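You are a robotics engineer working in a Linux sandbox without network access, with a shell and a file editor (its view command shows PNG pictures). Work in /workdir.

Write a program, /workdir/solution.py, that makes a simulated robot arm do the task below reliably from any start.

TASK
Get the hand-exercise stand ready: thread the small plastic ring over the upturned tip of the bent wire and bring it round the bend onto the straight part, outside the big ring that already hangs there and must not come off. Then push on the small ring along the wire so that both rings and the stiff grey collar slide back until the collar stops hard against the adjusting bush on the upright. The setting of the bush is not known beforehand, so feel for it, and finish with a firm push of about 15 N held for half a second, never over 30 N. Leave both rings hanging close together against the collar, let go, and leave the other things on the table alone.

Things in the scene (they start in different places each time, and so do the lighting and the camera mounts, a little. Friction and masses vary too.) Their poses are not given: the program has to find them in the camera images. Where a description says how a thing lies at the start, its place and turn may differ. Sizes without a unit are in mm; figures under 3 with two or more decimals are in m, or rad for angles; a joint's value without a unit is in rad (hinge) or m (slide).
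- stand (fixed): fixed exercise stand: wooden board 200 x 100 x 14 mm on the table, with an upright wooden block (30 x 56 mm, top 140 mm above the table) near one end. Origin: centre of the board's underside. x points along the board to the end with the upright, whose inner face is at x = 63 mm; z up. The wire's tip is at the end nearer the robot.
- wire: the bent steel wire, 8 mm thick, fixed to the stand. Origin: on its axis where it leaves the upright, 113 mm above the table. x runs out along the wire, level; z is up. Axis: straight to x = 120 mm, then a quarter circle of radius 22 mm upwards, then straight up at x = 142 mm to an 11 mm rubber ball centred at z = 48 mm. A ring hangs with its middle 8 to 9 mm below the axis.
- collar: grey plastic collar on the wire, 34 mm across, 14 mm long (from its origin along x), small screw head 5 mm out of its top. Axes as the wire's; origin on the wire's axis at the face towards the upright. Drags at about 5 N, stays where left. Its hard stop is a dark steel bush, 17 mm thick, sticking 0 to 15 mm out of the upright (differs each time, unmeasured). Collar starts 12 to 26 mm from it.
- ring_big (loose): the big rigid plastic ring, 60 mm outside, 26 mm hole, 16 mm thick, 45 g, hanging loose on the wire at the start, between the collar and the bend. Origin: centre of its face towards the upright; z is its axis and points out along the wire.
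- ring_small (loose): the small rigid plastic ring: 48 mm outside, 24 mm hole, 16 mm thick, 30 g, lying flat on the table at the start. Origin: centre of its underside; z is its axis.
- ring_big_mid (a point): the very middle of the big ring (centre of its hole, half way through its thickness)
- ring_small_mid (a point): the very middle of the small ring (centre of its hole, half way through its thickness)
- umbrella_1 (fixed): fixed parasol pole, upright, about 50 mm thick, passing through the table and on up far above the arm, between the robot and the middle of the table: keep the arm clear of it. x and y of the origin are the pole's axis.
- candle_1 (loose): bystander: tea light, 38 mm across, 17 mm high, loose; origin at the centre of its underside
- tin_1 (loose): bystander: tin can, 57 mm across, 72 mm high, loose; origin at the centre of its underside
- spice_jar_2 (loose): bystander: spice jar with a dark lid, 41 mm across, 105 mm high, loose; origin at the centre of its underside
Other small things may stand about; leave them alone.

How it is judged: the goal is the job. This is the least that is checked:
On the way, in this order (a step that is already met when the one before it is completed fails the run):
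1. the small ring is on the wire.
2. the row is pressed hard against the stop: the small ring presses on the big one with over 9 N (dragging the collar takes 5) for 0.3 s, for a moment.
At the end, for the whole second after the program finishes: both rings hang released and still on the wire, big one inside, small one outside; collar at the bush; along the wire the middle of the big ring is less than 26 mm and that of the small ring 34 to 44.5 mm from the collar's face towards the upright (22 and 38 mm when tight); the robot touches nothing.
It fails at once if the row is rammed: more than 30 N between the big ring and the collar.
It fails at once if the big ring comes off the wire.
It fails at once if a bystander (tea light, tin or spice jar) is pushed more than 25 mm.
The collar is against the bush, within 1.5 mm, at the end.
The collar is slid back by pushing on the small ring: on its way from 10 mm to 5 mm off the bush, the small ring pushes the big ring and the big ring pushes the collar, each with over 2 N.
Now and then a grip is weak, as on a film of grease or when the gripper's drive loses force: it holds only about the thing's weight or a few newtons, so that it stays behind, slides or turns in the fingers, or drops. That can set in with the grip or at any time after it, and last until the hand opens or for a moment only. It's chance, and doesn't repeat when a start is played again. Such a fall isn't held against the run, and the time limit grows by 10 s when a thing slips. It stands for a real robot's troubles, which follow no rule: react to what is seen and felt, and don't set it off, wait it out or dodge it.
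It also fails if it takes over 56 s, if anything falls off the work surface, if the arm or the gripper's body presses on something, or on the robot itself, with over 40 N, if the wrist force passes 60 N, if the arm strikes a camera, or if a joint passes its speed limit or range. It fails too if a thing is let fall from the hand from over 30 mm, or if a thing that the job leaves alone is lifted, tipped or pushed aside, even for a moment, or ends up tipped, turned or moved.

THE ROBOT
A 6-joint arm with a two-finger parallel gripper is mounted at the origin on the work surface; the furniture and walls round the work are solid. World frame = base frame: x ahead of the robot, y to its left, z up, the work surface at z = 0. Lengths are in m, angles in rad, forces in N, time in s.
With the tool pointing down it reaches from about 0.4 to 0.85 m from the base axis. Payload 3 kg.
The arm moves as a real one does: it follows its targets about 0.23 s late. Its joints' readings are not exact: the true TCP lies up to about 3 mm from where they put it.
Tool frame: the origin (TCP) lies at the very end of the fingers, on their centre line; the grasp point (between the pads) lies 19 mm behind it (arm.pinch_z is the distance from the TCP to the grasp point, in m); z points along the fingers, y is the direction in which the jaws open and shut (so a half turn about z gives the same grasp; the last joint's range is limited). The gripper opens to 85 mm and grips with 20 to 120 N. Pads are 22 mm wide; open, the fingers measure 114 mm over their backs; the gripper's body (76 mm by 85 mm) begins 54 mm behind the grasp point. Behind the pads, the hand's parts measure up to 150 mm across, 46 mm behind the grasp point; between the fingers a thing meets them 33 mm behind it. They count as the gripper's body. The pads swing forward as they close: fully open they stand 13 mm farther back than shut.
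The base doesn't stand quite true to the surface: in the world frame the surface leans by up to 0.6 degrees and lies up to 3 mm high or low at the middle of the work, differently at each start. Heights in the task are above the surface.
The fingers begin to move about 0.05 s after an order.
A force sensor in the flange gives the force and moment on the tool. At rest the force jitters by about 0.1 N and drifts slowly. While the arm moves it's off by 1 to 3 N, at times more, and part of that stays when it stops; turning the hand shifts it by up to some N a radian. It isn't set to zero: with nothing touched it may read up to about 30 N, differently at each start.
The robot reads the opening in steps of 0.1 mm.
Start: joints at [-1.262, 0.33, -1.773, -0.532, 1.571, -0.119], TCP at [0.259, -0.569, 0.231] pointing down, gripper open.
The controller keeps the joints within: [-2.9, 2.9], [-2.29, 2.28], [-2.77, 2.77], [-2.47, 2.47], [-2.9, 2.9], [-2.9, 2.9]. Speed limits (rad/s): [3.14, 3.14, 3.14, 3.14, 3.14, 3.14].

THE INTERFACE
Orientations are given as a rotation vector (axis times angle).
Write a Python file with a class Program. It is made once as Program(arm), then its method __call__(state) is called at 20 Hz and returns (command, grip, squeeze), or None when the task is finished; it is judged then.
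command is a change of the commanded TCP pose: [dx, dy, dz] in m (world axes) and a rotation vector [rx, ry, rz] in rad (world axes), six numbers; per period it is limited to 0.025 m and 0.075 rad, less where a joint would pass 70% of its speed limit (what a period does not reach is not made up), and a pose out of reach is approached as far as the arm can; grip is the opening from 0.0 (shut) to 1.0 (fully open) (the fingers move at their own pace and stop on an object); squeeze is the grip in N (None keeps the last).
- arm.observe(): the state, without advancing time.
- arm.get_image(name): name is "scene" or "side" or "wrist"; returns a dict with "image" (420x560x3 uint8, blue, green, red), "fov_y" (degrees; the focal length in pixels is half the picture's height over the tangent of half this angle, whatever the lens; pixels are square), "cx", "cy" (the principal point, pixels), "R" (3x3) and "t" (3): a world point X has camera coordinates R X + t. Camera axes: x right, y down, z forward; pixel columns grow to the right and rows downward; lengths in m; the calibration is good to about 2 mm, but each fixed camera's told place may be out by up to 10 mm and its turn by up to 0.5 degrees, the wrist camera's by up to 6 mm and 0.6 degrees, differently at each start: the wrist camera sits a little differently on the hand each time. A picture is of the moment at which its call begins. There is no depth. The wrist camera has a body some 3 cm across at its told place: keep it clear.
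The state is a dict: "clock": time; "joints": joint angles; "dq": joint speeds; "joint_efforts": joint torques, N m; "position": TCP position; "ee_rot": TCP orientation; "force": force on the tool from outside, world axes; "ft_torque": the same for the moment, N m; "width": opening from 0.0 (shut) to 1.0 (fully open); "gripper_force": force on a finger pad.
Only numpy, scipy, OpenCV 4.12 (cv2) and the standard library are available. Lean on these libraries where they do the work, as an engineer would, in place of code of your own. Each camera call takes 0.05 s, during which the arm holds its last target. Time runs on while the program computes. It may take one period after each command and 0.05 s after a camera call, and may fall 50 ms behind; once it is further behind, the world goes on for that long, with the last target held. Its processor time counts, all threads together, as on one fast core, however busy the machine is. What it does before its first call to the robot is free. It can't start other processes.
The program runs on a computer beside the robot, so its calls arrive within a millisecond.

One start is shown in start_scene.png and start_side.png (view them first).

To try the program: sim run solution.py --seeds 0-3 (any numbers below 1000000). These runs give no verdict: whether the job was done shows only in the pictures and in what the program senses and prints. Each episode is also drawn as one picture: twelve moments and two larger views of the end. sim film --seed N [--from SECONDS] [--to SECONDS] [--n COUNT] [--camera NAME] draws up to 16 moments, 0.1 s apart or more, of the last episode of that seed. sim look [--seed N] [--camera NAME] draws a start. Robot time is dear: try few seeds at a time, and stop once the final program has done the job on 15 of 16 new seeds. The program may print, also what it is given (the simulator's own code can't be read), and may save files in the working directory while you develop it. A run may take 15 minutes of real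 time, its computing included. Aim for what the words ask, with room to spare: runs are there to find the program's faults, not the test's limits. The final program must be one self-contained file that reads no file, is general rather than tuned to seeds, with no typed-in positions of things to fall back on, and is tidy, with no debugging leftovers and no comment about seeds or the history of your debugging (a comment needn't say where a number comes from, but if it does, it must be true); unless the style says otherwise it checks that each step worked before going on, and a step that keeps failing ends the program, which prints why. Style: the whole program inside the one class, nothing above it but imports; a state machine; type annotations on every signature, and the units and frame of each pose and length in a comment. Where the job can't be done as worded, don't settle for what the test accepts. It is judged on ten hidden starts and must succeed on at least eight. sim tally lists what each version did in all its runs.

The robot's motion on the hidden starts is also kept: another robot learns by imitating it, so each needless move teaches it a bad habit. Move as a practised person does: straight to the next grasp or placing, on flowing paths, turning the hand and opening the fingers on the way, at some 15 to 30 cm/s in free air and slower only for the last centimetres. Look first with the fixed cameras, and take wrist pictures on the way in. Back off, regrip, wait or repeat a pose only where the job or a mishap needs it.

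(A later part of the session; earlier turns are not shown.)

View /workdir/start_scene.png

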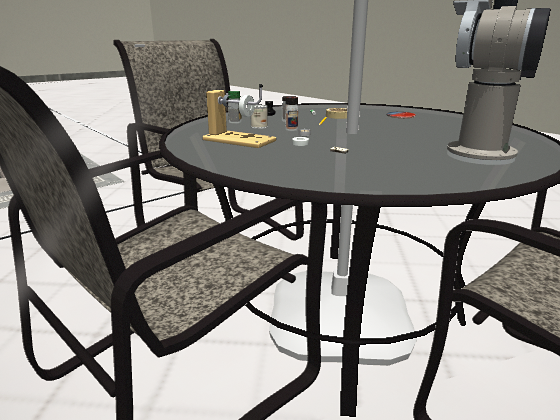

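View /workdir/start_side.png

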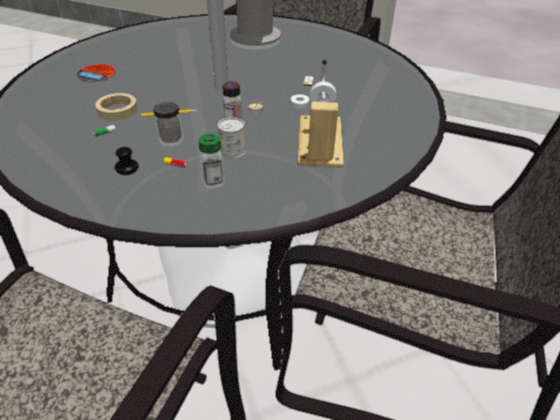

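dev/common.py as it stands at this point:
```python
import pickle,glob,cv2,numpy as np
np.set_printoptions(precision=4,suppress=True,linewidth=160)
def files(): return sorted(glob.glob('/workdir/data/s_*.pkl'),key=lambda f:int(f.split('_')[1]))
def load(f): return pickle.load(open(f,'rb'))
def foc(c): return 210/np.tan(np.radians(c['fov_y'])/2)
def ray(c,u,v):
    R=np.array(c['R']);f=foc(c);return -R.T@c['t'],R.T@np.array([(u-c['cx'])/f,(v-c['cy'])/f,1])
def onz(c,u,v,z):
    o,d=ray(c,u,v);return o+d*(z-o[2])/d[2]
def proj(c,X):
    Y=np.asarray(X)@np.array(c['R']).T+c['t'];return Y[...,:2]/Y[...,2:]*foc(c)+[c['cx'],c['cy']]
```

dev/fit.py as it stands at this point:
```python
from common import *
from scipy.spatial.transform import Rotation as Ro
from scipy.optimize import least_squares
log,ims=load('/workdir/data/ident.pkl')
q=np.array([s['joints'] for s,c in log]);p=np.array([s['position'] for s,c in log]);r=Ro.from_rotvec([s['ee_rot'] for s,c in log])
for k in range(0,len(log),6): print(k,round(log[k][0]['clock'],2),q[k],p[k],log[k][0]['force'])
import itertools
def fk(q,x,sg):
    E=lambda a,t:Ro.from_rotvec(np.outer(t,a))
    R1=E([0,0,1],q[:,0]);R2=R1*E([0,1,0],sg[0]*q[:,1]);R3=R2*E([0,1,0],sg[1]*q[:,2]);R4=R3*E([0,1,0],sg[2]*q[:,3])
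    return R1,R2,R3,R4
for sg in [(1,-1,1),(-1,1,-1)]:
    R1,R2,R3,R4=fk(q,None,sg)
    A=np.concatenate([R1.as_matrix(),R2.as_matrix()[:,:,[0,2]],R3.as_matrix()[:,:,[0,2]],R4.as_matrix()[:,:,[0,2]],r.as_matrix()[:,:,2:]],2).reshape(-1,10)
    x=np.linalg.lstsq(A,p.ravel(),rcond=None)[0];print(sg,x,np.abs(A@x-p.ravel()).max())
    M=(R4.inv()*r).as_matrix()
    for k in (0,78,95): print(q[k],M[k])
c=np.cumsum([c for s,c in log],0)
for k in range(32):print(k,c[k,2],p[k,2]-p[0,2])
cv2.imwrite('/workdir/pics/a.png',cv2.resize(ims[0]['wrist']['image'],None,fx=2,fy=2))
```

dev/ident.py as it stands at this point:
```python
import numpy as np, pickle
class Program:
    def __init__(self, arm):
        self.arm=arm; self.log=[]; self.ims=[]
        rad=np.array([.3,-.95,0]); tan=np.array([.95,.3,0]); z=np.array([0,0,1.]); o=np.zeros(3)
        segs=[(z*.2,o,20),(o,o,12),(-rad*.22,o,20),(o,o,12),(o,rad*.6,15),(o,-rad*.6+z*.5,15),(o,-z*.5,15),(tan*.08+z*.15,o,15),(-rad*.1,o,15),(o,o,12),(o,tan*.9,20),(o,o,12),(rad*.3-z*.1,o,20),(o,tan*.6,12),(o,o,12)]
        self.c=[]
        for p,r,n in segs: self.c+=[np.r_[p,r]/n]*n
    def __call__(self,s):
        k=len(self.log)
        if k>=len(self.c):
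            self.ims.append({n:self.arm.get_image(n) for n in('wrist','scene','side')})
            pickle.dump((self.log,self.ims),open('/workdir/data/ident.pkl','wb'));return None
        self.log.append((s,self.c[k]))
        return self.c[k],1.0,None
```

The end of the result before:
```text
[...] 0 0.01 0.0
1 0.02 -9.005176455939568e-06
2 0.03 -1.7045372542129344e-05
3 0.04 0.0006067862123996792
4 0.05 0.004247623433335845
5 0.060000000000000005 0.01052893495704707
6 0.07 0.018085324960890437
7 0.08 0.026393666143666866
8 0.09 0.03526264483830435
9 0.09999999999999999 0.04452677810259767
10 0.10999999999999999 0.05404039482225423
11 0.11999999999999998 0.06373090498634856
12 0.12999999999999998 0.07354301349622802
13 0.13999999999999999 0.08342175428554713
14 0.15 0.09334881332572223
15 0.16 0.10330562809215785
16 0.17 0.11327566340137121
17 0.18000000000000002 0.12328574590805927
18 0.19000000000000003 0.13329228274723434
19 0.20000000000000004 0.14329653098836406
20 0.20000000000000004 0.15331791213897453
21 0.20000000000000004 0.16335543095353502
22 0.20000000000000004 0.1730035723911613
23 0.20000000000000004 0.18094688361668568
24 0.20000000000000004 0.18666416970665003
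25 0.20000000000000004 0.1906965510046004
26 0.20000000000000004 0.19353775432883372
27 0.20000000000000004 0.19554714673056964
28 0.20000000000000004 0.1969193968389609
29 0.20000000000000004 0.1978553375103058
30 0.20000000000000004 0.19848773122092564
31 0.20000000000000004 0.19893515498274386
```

```bash
cd /workdir/dev; cat > coarse.py <<'E'
from common import *
from scipy.optimize import least_squares
import time, itertools
def box(x0,x1,y,z0,z1): return np.array(list(itertools.product((x0,x1),(-y,y),(z0,z1))))
CORN=np.vstack([box(-.1,.1,.05,0,.014),box(.063,.093,.028,.014,.14)])
def place(P,x):
    c,s=np.cos(x[3]),np.sin(x[3]);return P@np.array([[c,s,0],[-s,c,0],[0,0,1]])+x[:3]
def wood(c):
    h=cv2.cvtColor(cv2.GaussianBlur(c['image'],(3,3),0),cv2.COLOR_BGR2HSV)
    m=cv2.inRange(h,(8,75,55),(26,220,255))
    m=cv2.morphologyEx(m,cv2.MORPH_OPEN,np.ones((3,3),np.uint8))
    n,l,st,ce=cv2.connectedComponentsWithStats(cv2.morphologyEx(m,cv2.MORPH_CLOSE,np.ones((3,3),np.uint8)))
    k=1+np.argmax(st[1:,4]);return np.argwhere(l==k)[:,::-1]
def meet(rays):
    A=0;b=0
    for o,d in rays:
        d=d/np.linalg.norm(d);M=np.eye(len(d))-np.outer(d,d);A=A+M;b=b+M@o
    return np.linalg.solve(A,b)
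def stand(cs):
    a=np.arange(24)*np.pi/12;D=np.array([np.cos(a),np.sin(a)])
    px=[wood(c) for c in cs];sup=[(p@D).max(0)+.3 for p in px]
    p0=meet([ray(c,*p.mean(0)) for c,p in zip(cs,px)])
    def res(x):
        return np.concatenate([(proj(c,place(CORN,x))+x[4+2*i:6+2*i]).dot(D).max(0)-s for i,(c,s) in enumerate(zip(cs,sup))]+[x[4:]/3,x[2:3]/.003])
    r=least_squares(res,[p0[0],p0[1],0,np.arctan2(p0[1],p0[0]),0,0,0,0],loss='cauchy',x_scale=[.003]*3+[.03]+[1]*4,max_nfev=30)
    return r.x,r.cost
def pole(cs):
    def score(xy):
        tot=0
        for c,g in zip(cs,G):
            o=-np.array(c['R']).T@c['t'];d=xy-o[:2];n=d[:,::-1]*[1,-1]/np.linalg.norm(d,axis=1)[:,None]
            zs=np.linspace(.03,.33,16);e=[]
            for s in(-1,1):
                P=np.concatenate([np.repeat((xy+s*PR*n)[:,None],16,1),np.broadcast_to(zs[None,:,None],(len(xy),16,1))],2)
                p=proj(c,P).astype(np.float32);ok=p[...,1]>1
                e.append((cv2.remap(g,p[...,0],p[...,1],1)*ok).sum(1)/np.maximum(ok.sum(1),4))
            tot=tot+np.sqrt(e[0]*e[1])
        return tot
    G=[np.sqrt(np.minimum(np.linalg.norm(cv2.Sobel(cv2.GaussianBlur(c['image'],(3,3),0),cv2.CV_32F,1,0),axis=2),60)) for c in cs]
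    xy=np.mgrid[.2:.55:.004,-.25:.25:.004].reshape(2,-1).T
    s=score(xy);return xy[s.argmax()],s.max()
PR=.021
if __name__=='__main__':
  ims=[]
  for f in files():
    d=load(f);cs=[d['scene'],d['side']];t=time.time();x,cost=stand(cs);t1=time.time();p,s=pole(cs);t2=time.time()
    tip=place(np.array([[-.079,0,.161]]),x)[0];pol=lambda v:'r%.3f a%.1f'%(np.hypot(*v[:2]),np.degrees(np.arctan2(v[1],v[0])))
    print(f[14:19],x[:3],'yaw %.1f'%np.degrees(x[3]),x[4:].round(1),'%.1f'%cost,'tip',pol(tip),'pole',p,pol(p),'%.1f %.3f %.3f'%(s,t1-t,t2-t1))
    row=[]
    for i,c in enumerate(cs):
        im=cv2.resize(c['image'][:200,130:430],None,fx=2,fy=2)
        o=-np.array(c['R']).T@c['t'];dd=p-o[:2];n=dd[::-1]*[1,-1]/np.linalg.norm(dd)
        P=np.vstack([proj(c,np.vstack([place(CORN,x),tip]))+x[4+2*i:6+2*i],proj(c,[[*(p+s*PR*n),z] for s in(-1,1) for z in (0,.1,.2)])])
        for u in P: cv2.circle(im,tuple(((u-[130,0])*2+.5).round().astype(int)),1,(0,0,255),-1)
        row.append(im)
    ims.append(np.vstack(row))
  cv2.imwrite('/workdir/pics/a.png',np.vstack([np.hstack(ims[:3]),np.hstack(ims[7:10])]))
E
python3 coarse.py
```

View /workdir/pics/a.png

View /workdir/pics/film_22_0.png

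```text
s_0_3 [ 0.5085  0.3206 -0.0266] yaw 21.0 [-19.1  -6.3  26.    0.1] 12.8 tip r0.524 a33.9 pole [0.368 0.074] r0.375 a11.4 13.6 0.026 0.060
s_1_6 [ 0.5526  0.226  -0.0403] yaw 23.0 [-17.   -7.3  17.5   0.1] 10.8 tip r0.518 a22.1 pole [0.384 0.078] r0.392 a11.5 14.7 0.015 0.056
s_2_1 [ 0.4683  0.3773 -0.0013] yaw 39.5 [-20.6   0.   20.5   9.4] 12.4 tip r0.522 a38.8 pole [0.38  0.086] r0.390 a12.8 14.7 0.013 0.058
s_3_3 [ 0.5577  0.3626 -0.0123] yaw 51.6 [-11.5  -1.5  13.2   0.1] 8.4 tip r0.591 a30.6 pole [0.384 0.082] r0.393 a12.1 14.4 0.019 0.049
s_4_4 [ 0.5108  0.3407 -0.0386] yaw 31.9 [-23.  -15.6  17.7   0.4] 15.2 tip r0.535 a34.0 pole [0.384 0.094] r0.395 a13.8 13.5 0.015 0.051
s_5_6 [ 0.5132  0.2367 -0.0022] yaw 31.7 [-38.6  -0.4  26.9  20.5] 16.9 tip r0.487 a23.6 pole [0.392 0.082] r0.400 a11.8 14.7 0.021 0.053
s_6_8 [ 0.4806  0.3749 -0.0337] yaw 23.3 [-23.  -12.3  15.8  -0.7] 13.5 tip r0.534 a40.1 pole [0.388 0.078] r0.396 a11.4 14.8 0.022 0.056
s_7_8 [ 0.4171  0.4298 -0.0223] yaw 28.2 [-19.7  -5.6  20.3   0. ] 13.6 tip r0.524 a48.5 pole [0.376 0.074] r0.383 a11.1 14.8 0.018 0.051
s_8_4 [ 0.5431  0.155  -0.0009] yaw 25.5 [-30.1  -0.3  30.5  19.5] 20.6 tip r0.487 a14.4 pole [0.352 0.11 ] r0.369 a17.4 14.1 0.024 0.056
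s_9_7 [ 0.488   0.2054 -0.0233] yaw 21.5 [-16.5  -3.9  16.5   0.2] 9.5 tip r0.450 a23.1 pole [0.388 0.07 ] r0.394 a10.2 15.3 0.014 0.050
s_10_ [ 0.5179  0.3735 -0.0337] yaw 46.6 [-13.2 -10.9   8.6  -0.4] 10.6 tip r0.561 a34.3 pole [0.38  0.074] r0.387 a11.0 14.3 0.017 0.054
s_11_ [ 0.5047  0.3689 -0.001 ] yaw 45.6 [-14.4  -3.2  12.    2.1] 11.2 tip r0.547 a34.8 pole [0.384 0.078] r0.392 a11.5 14.9 0.019 0.051
s_12_ [ 0.5509  0.2463 -0.0204] yaw 28.8 [-16.6  -8.6  12.5  -0.3] 12.8 tip r0.525 a23.4 pole [0.376 0.078] r0.384 a11.7 13.9 0.016 0.046
s_13_ [ 0.4556  0.4015 -0.0229] yaw 49.1 [-16.6  -6.6   9.6   0.1] 10.2 tip r0.529 a40.2 pole [0.392 0.074] r0.399 a10.7 14.5 0.016 0.049
s_14_ [ 0.5476  0.34   -0.0021] yaw 24.2 [-12.9  -0.4  23.2   0.1] 17.1 tip r0.566 a32.9 pole [0.376 0.078] r0.384 a11.7 14.8 0.016 0.049
s_15_ [ 0.4794  0.2448 -0.0357] yaw 22.8 [-22.1  -6.9  29.7  -0.1] 14.8 tip r0.460 a27.8 pole [0.364 0.078] r0.372 a12.1 15.0 0.019 0.049
s_16_ [ 0.4563  0.2402 -0.0047] yaw 32.4 [-18.7  -1.3  13.1   1.3] 10.9 tip r0.437 a26.9 pole [0.392 0.086] r0.401 a12.4 14.2 0.019 0.048
s_17_ [ 0.5009  0.3683 -0.0189] yaw 22.4 [-14.8  -3.8  24.5  -0.9] 13.6 tip r0.545 a38.3 pole [0.368 0.078] r0.376 a12.0 14.7 0.019 0.056
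s_18_ [ 0.539   0.2671 -0.0672] yaw 30.1 [ -0.3 -17.9   1.4 -27. ] 11.9 tip r0.523 a25.8 pole [0.388 0.074] r0.395 a10.8 15.2 0.018 0.052
s_19_ [ 0.4498  0.4484 -0.0241] yaw 20.9 [-16.2  -5.9  12.1  -0.4] 11.4 tip r0.564 a48.2 pole [0.388 0.074] r0.395 a10.8 13.8 0.018 0.052
```

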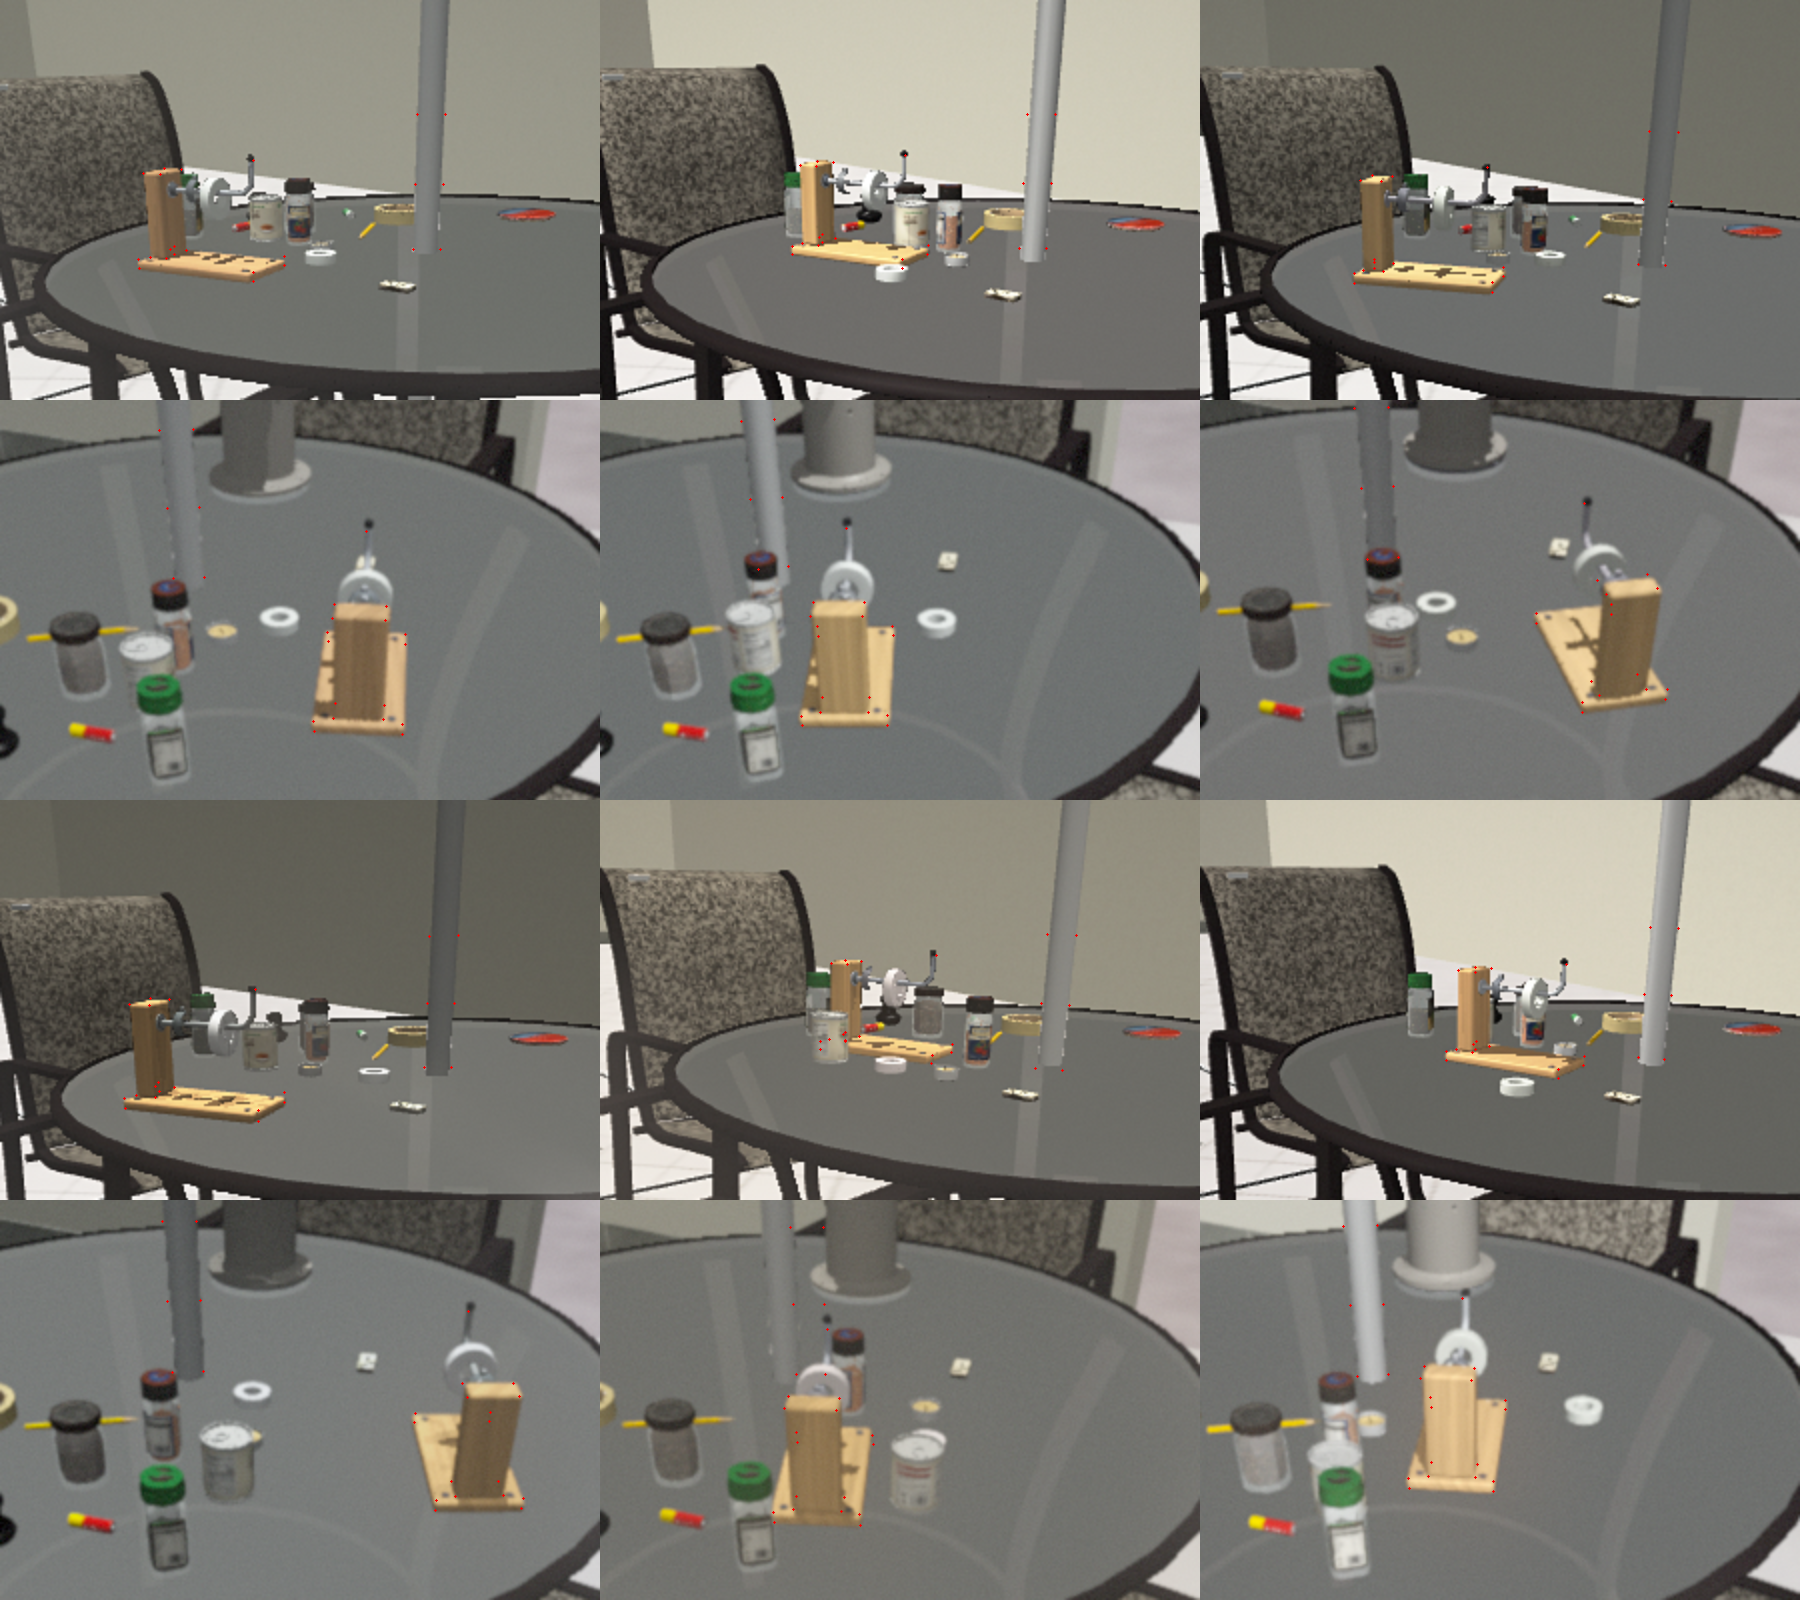

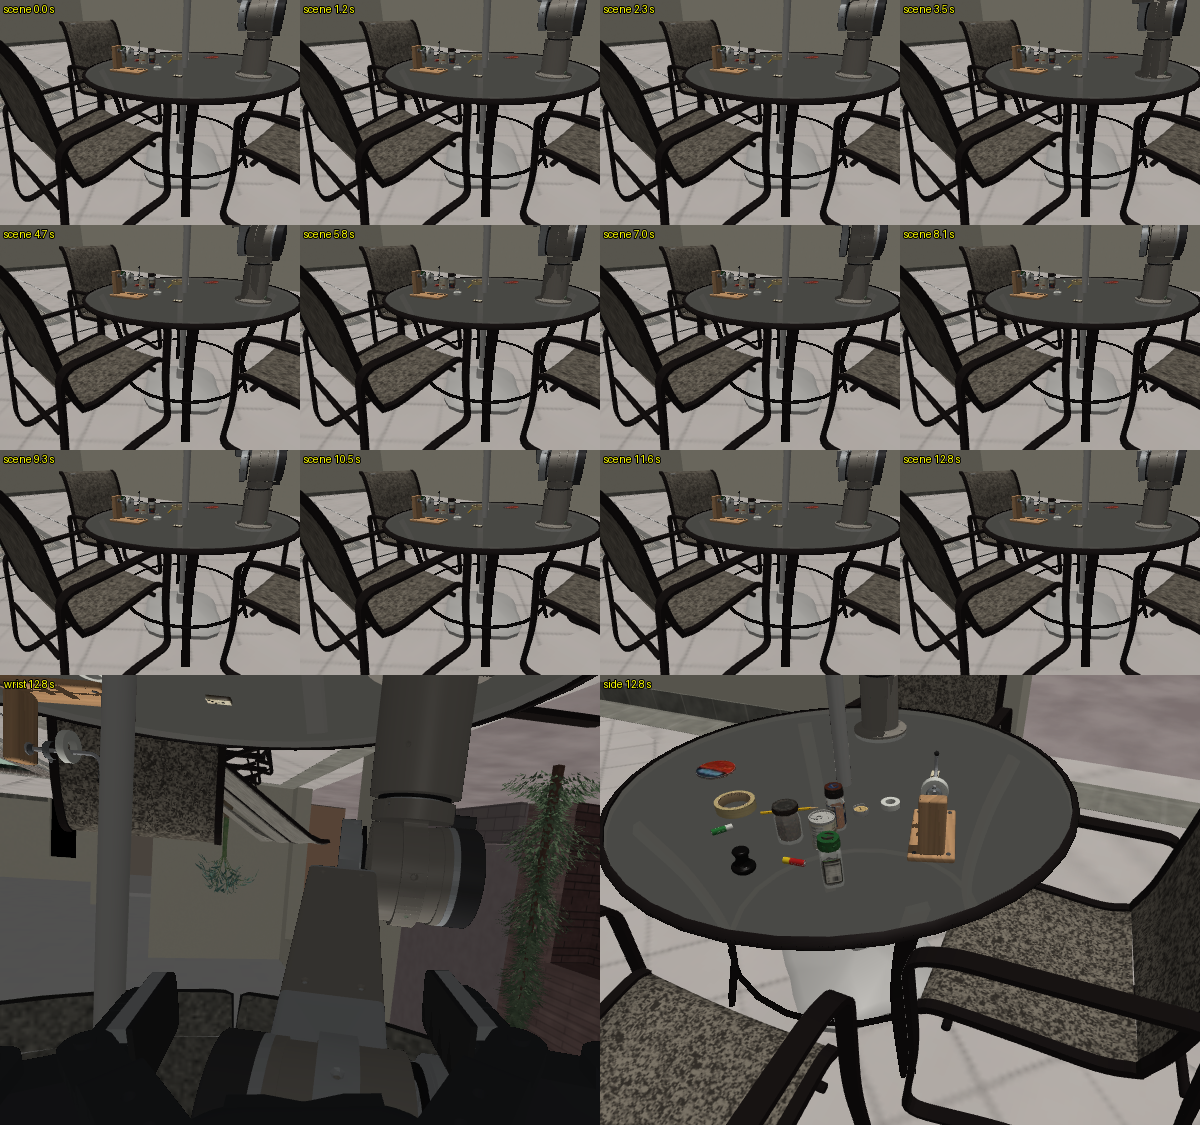

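```bash
cd /workdir/dev; cat > kin.py <<'E'
import numpy as np
from scipy.spatial.transform import Rotation as Ro
def Rz(a): c,s=np.cos(a),np.sin(a);return np.array([[c,-s,0],[s,c,0],[0,0,1]])
def Ry(a): c,s=np.cos(a),np.sin(a);return np.array([[c,0,s],[0,1,0],[-s,0,c]])
T0=np.array([[0,0,1],[0,-1,0],[1,0,0.]])
def frames(q):
    R1=Rz(q[0]);p=np.array([0,0,.2755]);R2=R1@Ry(q[1]);p3=p+R2[:,2]*.3619;R3=R1@Ry(q[1]-q[2]);p4=p3+R3[:,2]*.3148
    R4=R1@Ry(q[1]-q[2]+q[3]);p5=p4+R4[:,2]*.232+R4[:,1]*.0742;R5=R4@Rz(q[4]-np.pi/2);R6=R5@T0@Rz(q[5])
    return [(p,R2),(p3,R3),(p4,R4),(p5,R5),(p5+R6[:,2]*.2269,R6)]
def fk(q): return frames(q)[-1]
def planar(q1,r,z,beta=0,q6=0):
    P=np.pi/2-beta;x=r-.232*np.sin(P)-.2269*np.cos(P);h=z-.2755-.232*np.cos(P)+.2269*np.sin(P)
    e=np.arccos((x*x+h*h-.3619**2-.3148**2)/(2*.3619*.3148));q2=np.arctan2(x,h)-np.arctan2(.3148*np.sin(e),.3619+.3148*np.cos(e))
    return np.array([q1,q2,-e,P-q2-e,np.pi/2,q6])
if __name__=='__main__':
    from common import *
    log,_=load('/workdir/data/ident.pkl')
    for k in (0,78,95,200):
        s=log[k][0];p,R=fk(s['joints']);print(p-s['position'],np.abs(R-Ro.from_rotvec(s['ee_rot']).as_matrix()).max())
    print(planar(0,.21,.33),planar(0,.45,.01))
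E
python3 kin.py
cat > mk.py <<'E'
import sys
open('/workdir/dev/_run.py','w').write(open('/workdir/dev/kin.py').read().split("if __name__")[0]+'''
import pickle,time
class Program:
    def __init__(self,arm): self.arm=arm;self.g=self.run();self.grip=1.;self.ims=[];self.log=[];self.id=time.time_ns()%1000000
    def __call__(self,s):
        self.s=s;self.log.append(s);return next(self.g,None)
    def go(self,q):
        q=np.array(q,float);q0=self.q;ps=[fk(q0+(q-q0)*u) for u in np.linspace(0,1,30)]
        n=int(max(sum(np.linalg.norm(a[0]-b[0]) for a,b in zip(ps,ps[1:]))/.018,np.abs(q-q0).max()/.05,sum(Ro.from_matrix(a[1]@b[1].T).magnitude() for a,b in zip(ps,ps[1:]))/.05))+2
        for u in np.arange(1,n+1)/n:
            a=fk(self.q);self.q=q0+(q-q0)*u;b=fk(self.q)
            yield np.r_[b[0]-a[0],Ro.from_matrix(b[1]@a[1].T).as_rotvec()],self.grip,None
    def wait(self,n):
        for i in range(n): yield np.zeros(6),self.grip,None
    def snap(self,n=14):
        yield from self.wait(n)
        d={k:self.arm.get_image(k) for k in('wrist','scene','side')};d['state']=self.s;self.ims.append(d)
        print(np.round(self.q-self.s['joints'],3))
        pickle.dump(self.ims,open('/workdir/data/%s.pkl'%NAME,'wb'))
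    def run(self):
        self.q=self.s['joints'].copy()
'''+sys.stdin.read())
E
python3 mk.py <<'E'
        yield from self.go(planar(-.5,.21,.33))
        yield from self.go(planar(.8,.21,.33))
        yield from self.go(planar(.8,.55,.25))
        yield from self.go([.8,1.45,-.35,-.4,1.571,0])
        yield from self.snap()
        yield from self.go([.8,1.2,-.35,-.4,1.571,0])
        yield from self.go([.8,1.2,-.35,1.3,1.571,0])
        yield from self.snap()
        yield from self.go([.8,.9,-.8,.5,1.571,0])
        yield from self.snap()
        yield from self.go(planar(.8,.55,.25))
        yield from self.go(planar(.9,.45,.04))
        yield from self.snap()
        yield from self.go(planar(1.2,.45,.06))
        yield from self.snap()
        yield from self.go(planar(1.6,.75,.12))
        self.grip=.56
        yield from self.snap()
        yield from self.go(planar(1.6,.75,.12,q6=1.57))
        yield from self.snap()
NAME='shape'
E
cd ..; sim run dev/_run.py --seeds 1; cat > dev/show.py <<'E'
from common import *
from kin import *
ims=load('/workdir/data/shape.pkl');T=[]
for i,n in [(0,'scene'),(0,'side'),(1,'wrist'),(1,'scene'),(2,'wrist'),(3,'scene'),(4,'scene'),(5,'scene'),(6,'scene')]:
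    T.append(ims[i][n]['image'])
cv2.imwrite('/workdir/pics/a.png',np.vstack([np.hstack(T[i:i+3]) for i in (0,3,6)]))
E
cd dev; python3 show.py
```

View /workdir/pics/a.png

```text
[-0.      0.0001  0.    ] 2.703948176474569e-13
[ 0.      0.0001 -0.    ] 2.707833957060757e-13
[-0.      0.0001 -0.    ] 2.1094237467877974e-13
[-0.  0. -0.] 2.803868248690833e-13
[ 0.     -1.0713 -2.2917  0.3503  1.5708  0.    ] [ 0.      0.7044 -2.4892 -1.6228  1.5708  0.    ]
seed 1: ran (22.4 s)
  peaks (forces smoothed over 0.04 s; joint_speed as a share of its limit): {'wrist_N': 2.39, 'joint_speed': 0.31}
  printed:
    [0.001 0.005 0.008 0.005 0.    0.001]
    [0.    0.003 0.003 0.004 0.    0.   ]
    [ 0.     0.002  0.002 -0.     0.     0.   ]
    [ 0.001  0.003  0.001  0.    -0.     0.   ]
    [0.001 0.001 0.002 0.002 0.    0.   ]
    [0.001 0.003 0.004 0.002 0.    0.   ]
    [-0.     0.002  0.001 -0.001  0.001  0.001]
seed 1 drawn, picture: /workdir/pics/film_23_1.png
1 run
```

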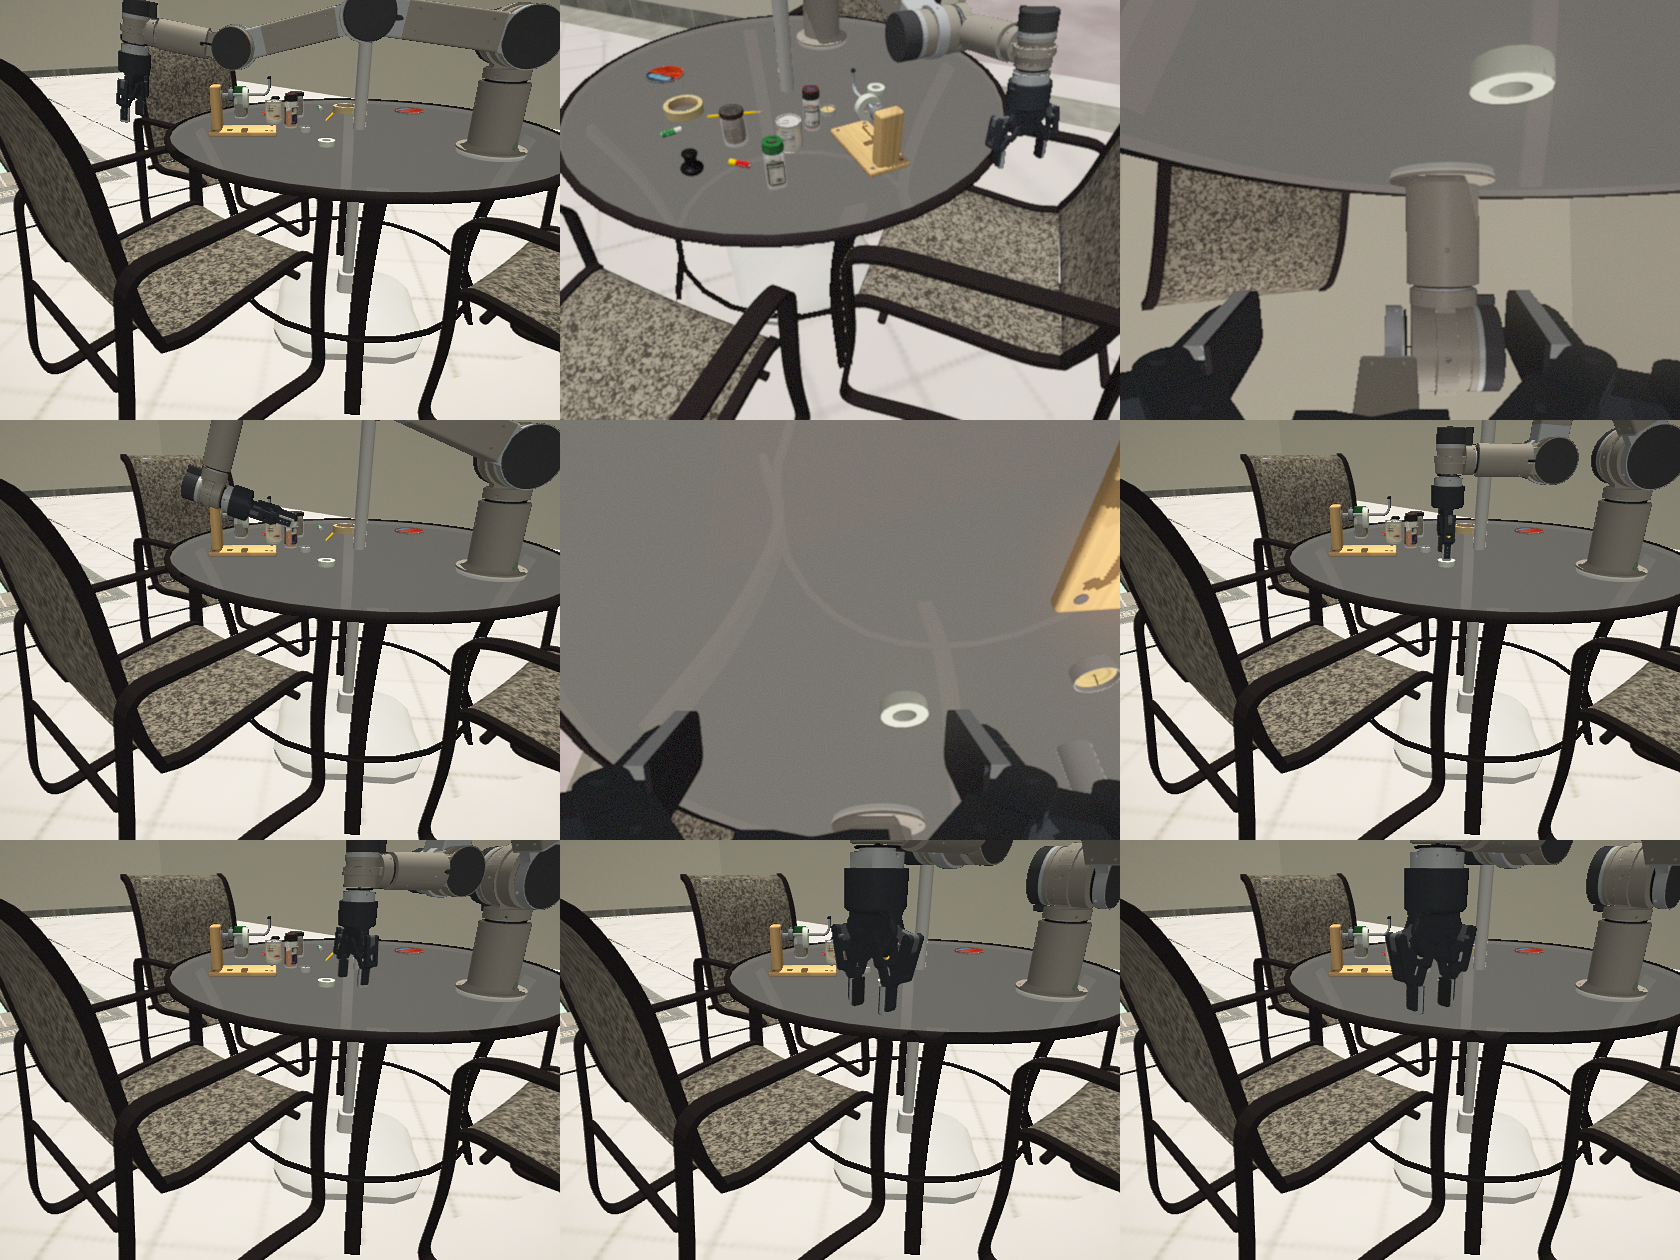

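```bash
cd /workdir/dev; cat > show.py <<'E'
from common import *
from kin import *
ims=load('/workdir/data/shape.pkl');T=[]
def circ(p,R,ax,off,r):
    a=np.linspace(0,6.28,40);o=[i for i in range(3) if i!=ax]
    return p+R[:,ax]*off+r*(np.outer(np.cos(a),R[:,o[0]])+np.outer(np.sin(a),R[:,o[1]]))
def draw(d,n,box,k):
    c=d[n];F=frames(d['state']['joints']);im=cv2.resize(c['image'][box[1]:box[3],box[0]:box[2]],None,fx=k,fy=k,interpolation=cv2.INTER_CUBIC)
    im=(255*(im/255.)**.6).astype(np.uint8)
    C=[circ(*F[1],1,o,.055) for o in(-.04,.14)]+[circ(*F[2],1,o,.045) for o in(-.04,.12)]+[circ(*F[3],0,o,.045) for o in(-.06,.06)]+[circ(F[2][0]+F[2][1][:,1]*.0742,F[2][1],2,.12,.04)]
    p,R=F[4]
    C+=[np.array([p-R[:,2]*z+R[:,1]*y for y in(-.02,.02)]) for z in(0,.052,.073,.087)]
    for P in C: cv2.polylines(im,[((proj(c,P)-box[:2]+.5)*k).astype(np.int32)],True,(0,0,255))
    return im
A=draw(ims[0],'scene',(100,0,420,130),5);B=draw(ims[0],'side',(300,0,540,180),4);C=draw(ims[6],'scene',(260,0,388,144+0),5);C=draw(ims[6],'scene',(250,0,410,180),4)
cv2.imwrite('/workdir/pics/a.png',np.vstack([A,np.hstack([B,C])]))
E
python3 show.py
```

View /workdir/pics/a.png

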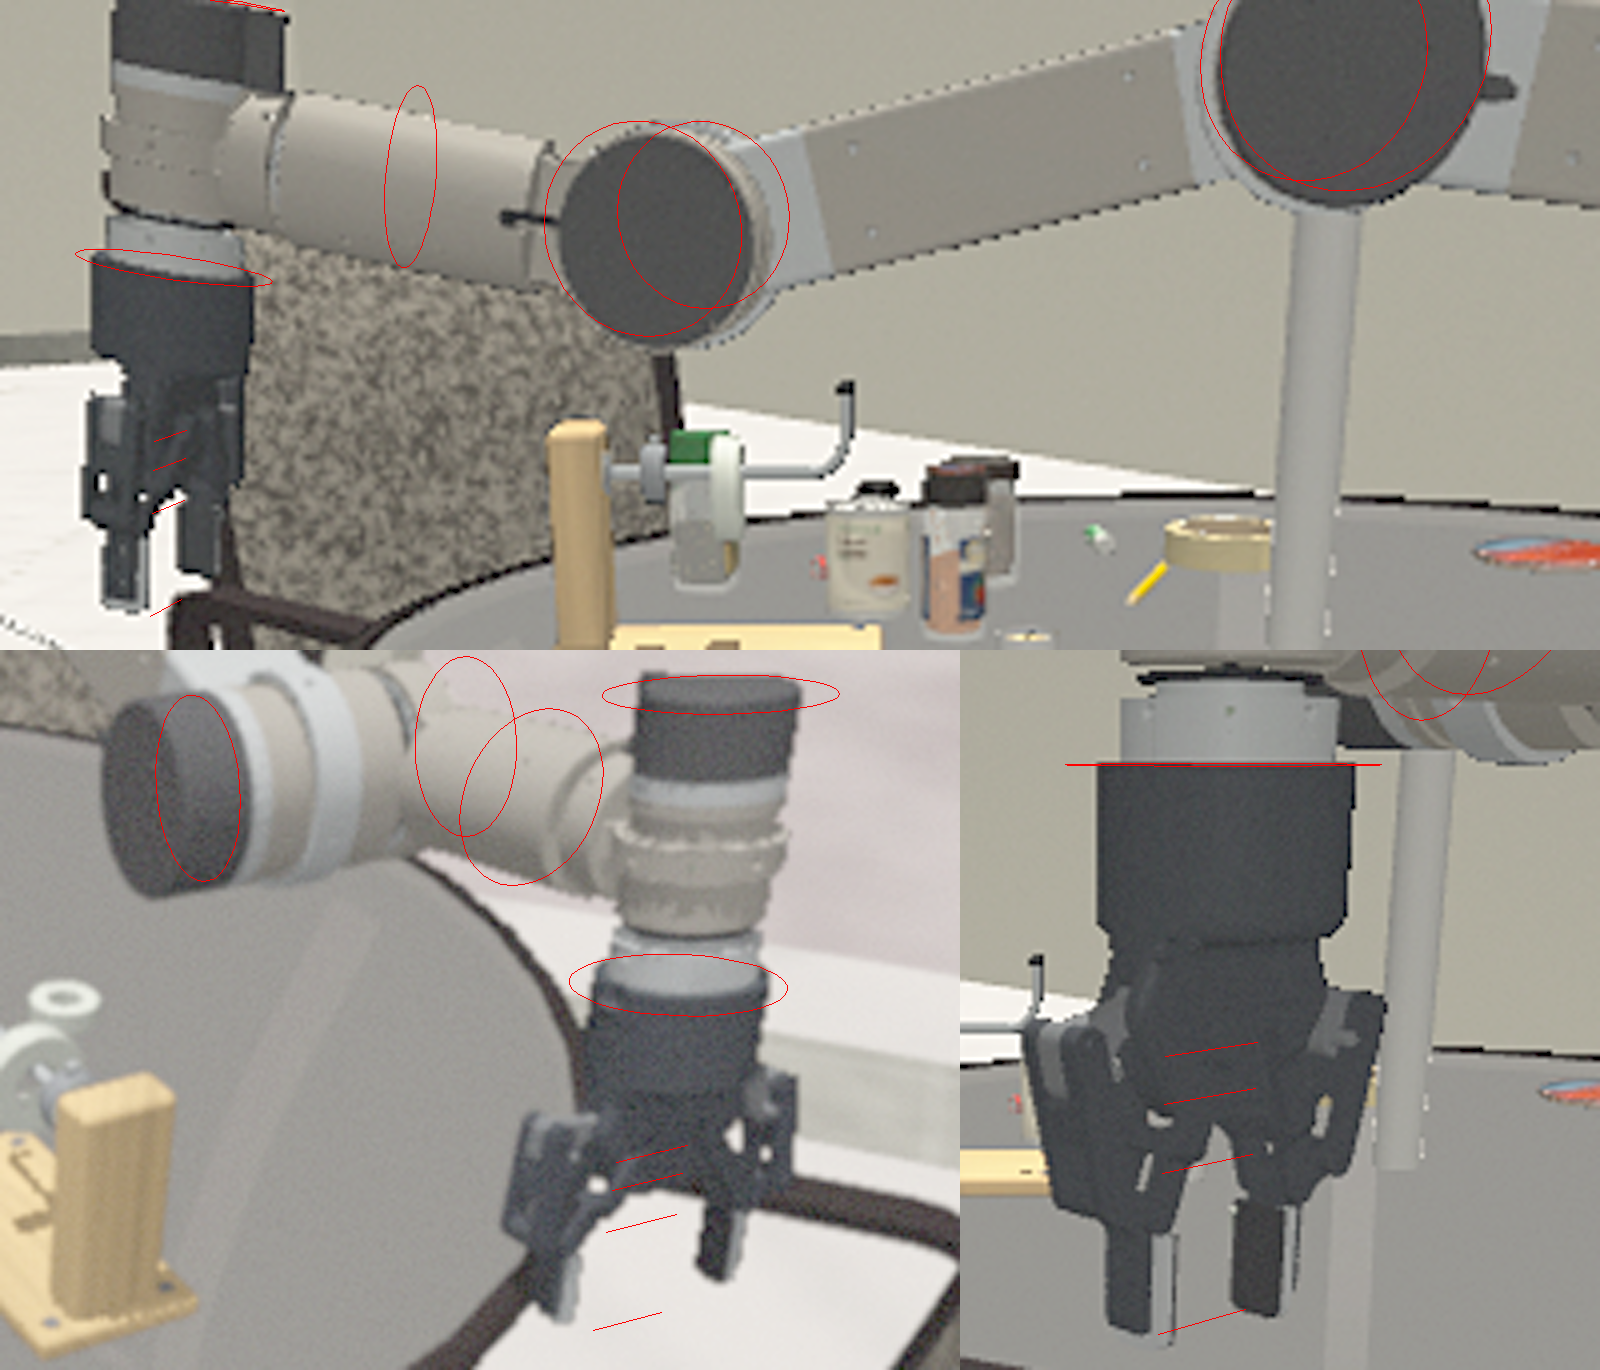

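```bash
cd /workdir/dev; python3 - <<'E'
s=open('coarse.py').read()
a=s.index('    def res(x):');b=s.index('def pole')
s=s[:a]+'''    def res(x):
        e=np.concatenate([(proj(c,place(CORN,x))+x[4+2*i:6+2*i]).dot(D).max(0)-s for i,(c,s) in enumerate(zip(cs,sup))])
        return np.r_[np.sign(e)*np.sqrt(np.log1p(e*e))*.5,x[4:]/2.5,x[2]/.003]
    r=least_squares(res,[p0[0],p0[1],0,np.arctan2(p0[1],p0[0]),0,0,0,0],x_scale=[.003]*3+[.03]+[1]*4,max_nfev=30)
    return r.x,r.cost
def ring(cs,x):
    g=np.mgrid[.2:.8:.003,-.1:.6:.003];P=np.stack([g[0],g[1],0*g[0]+.016],-1);S=[]
    u,v=np.mgrid[-12:13,-12:13]*.003;rr=np.hypot(u,v)
    out=[]
    for i,c in enumerate(cs):
        p=(proj(c,P)+x[4+2*i:6+2*i]).astype(np.float32)
        w=cv2.remap(c['image'].min(2),p[...,0],p[...,1],1).astype(np.float32)
        out.append(w)
    return out
'''+s[b:]
open('coarse.py','w').write(s)
E
python3 coarse.py; cat > t.py <<'E'
from coarse import *
T=[]
for f in files():
    d=load(f);cs=[d['scene'],d['side']];x,_=stand(cs);T.append(np.hstack([w[30:150,60:190] for w in ring(cs,x)]))
cv2.imwrite('/workdir/pics/a.png',cv2.resize(np.vstack([np.hstack(T[i:i+4]) for i in range(0,20,4)]),None,fx=1.8,fy=1.8).astype(np.uint8))
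E
python3 t.py
```

View /workdir/pics/a.png

```text
s_0_3 [ 0.521   0.3779 -0.0012] yaw 24.0 [ 0.9 -0.2  1.2  1.3] 7.6 tip r0.567 a37.6 pole [0.368 0.074] r0.375 a11.4 13.6 0.024 0.042
s_1_6 [ 0.5758  0.2829 -0.0026] yaw 23.7 [1.2 2.5 0.6 1.6] 7.0 tip r0.563 a26.5 pole [0.384 0.078] r0.392 a11.5 14.7 0.016 0.036
s_2_1 [ 0.4856  0.4324 -0.0001] yaw 35.9 [-0.5 -0.5  0.9 -0.3] 5.4 tip r0.572 a42.5 pole [0.38  0.086] r0.390 a12.8 14.7 0.017 0.036
s_3_3 [ 0.563   0.3952 -0.0012] yaw 48.4 [-0.6  1.1  0.6  0.2] 3.8 tip r0.611 a33.4 pole [0.384 0.082] r0.393 a12.1 14.4 0.012 0.037
s_4_4 [0.549  0.3974 0.001 ] yaw 27.1 [-0.4 -2.5  1.  -0.6] 7.5 tip r0.600 a37.1 pole [0.384 0.094] r0.395 a13.8 13.5 0.017 0.036
s_5_6 [ 0.5838  0.3371 -0.0001] yaw 26.7 [-0.3 -0.4  0.7 -0.3] 6.2 tip r0.595 a30.4 pole [0.392 0.082] r0.400 a11.8 14.7 0.017 0.037
s_6_8 [0.5228 0.4272 0.    ] yaw 19.5 [-0.4 -0.1  0.6 -0.8] 5.8 tip r0.601 a41.8 pole [0.388 0.078] r0.396 a11.4 14.8 0.013 0.037
s_7_8 [ 0.4273  0.4923 -0.0008] yaw 13.7 [0.3 0.6 0.7 0.2] 7.5 tip r0.589 a53.5 pole [0.376 0.074] r0.383 a11.1 14.8 0.016 0.037
s_8_4 [ 0.5793  0.2579 -0.0002] yaw 24.9 [-0.5 -0.8  0.3 -0. ] 7.2 tip r0.555 a23.9 pole [0.352 0.11 ] r0.369 a17.4 14.1 0.014 0.038
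s_9_7 [ 0.5028  0.2582 -0.0013] yaw 21.3 [-0.9  1.8  0.1 -0.4] 4.6 tip r0.487 a28.1 pole [0.388 0.07 ] r0.394 a10.2 15.3 0.015 0.036
s_10_ [ 0.5474  0.3996 -0.0012] yaw 43.1 [0.2 0.4 1.1 1. ] 4.9 tip r0.599 a35.2 pole [0.38  0.074] r0.387 a11.0 14.3 0.015 0.036
s_11_ [0.521  0.4043 0.0016] yaw 43.5 [-1.4 -2.   0.5 -1.8] 5.1 tip r0.581 a37.0 pole [0.384 0.078] r0.392 a11.5 14.9 0.012 0.036
s_12_ [0.5757 0.2897 0.0004] yaw 26.6 [-0.7 -1.8  0.4 -0.3] 5.5 tip r0.566 a26.7 pole [0.376 0.078] r0.384 a11.7 13.9 0.013 0.036
s_13_ [ 0.484   0.433  -0.0011] yaw 45.1 [-0.7  1.3  0.5  0. ] 4.1 tip r0.571 a41.4 pole [0.392 0.074] r0.399 a10.7 14.5 0.017 0.036
s_14_ [0.5359 0.3893 0.0006] yaw 23.1 [-0.7 -1.8  0.7 -0.6] 6.2 tip r0.586 a37.7 pole [0.376 0.078] r0.384 a11.7 14.8 0.016 0.036
s_15_ [ 0.4906  0.3276 -0.0017] yaw 19.9 [1.  0.6 0.9 1.6] 7.8 tip r0.514 a35.8 pole [0.364 0.078] r0.372 a12.1 15.0 0.017 0.036
s_16_ [0.478  0.2856 0.0012] yaw 31.3 [-2.3 -0.3  0.1 -2.8] 5.7 tip r0.478 a30.8 pole [0.392 0.086] r0.401 a12.4 14.2 0.012 0.036
s_17_ [ 0.4997  0.4267 -0.0004] yaw 19.7 [-0.2 -0.4  0.8 -0.2] 6.0 tip r0.584 a43.2 pole [0.368 0.078] r0.376 a12.0 14.7 0.016 0.037
s_18_ [ 0.5345  0.2677 -0.0018] yaw 30.3 [-0.3  2.1  0.4  0.3] 6.1 tip r0.519 a26.0 pole [0.388 0.074] r0.395 a10.8 15.2 0.014 0.037
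s_19_ [ 0.4758  0.4834 -0.0019] yaw 19.0 [-0.2  2.   0.2  0.4] 4.7 tip r0.609 a48.8 pole [0.388 0.074] r0.395 a10.8 13.8 0.012 0.037
```

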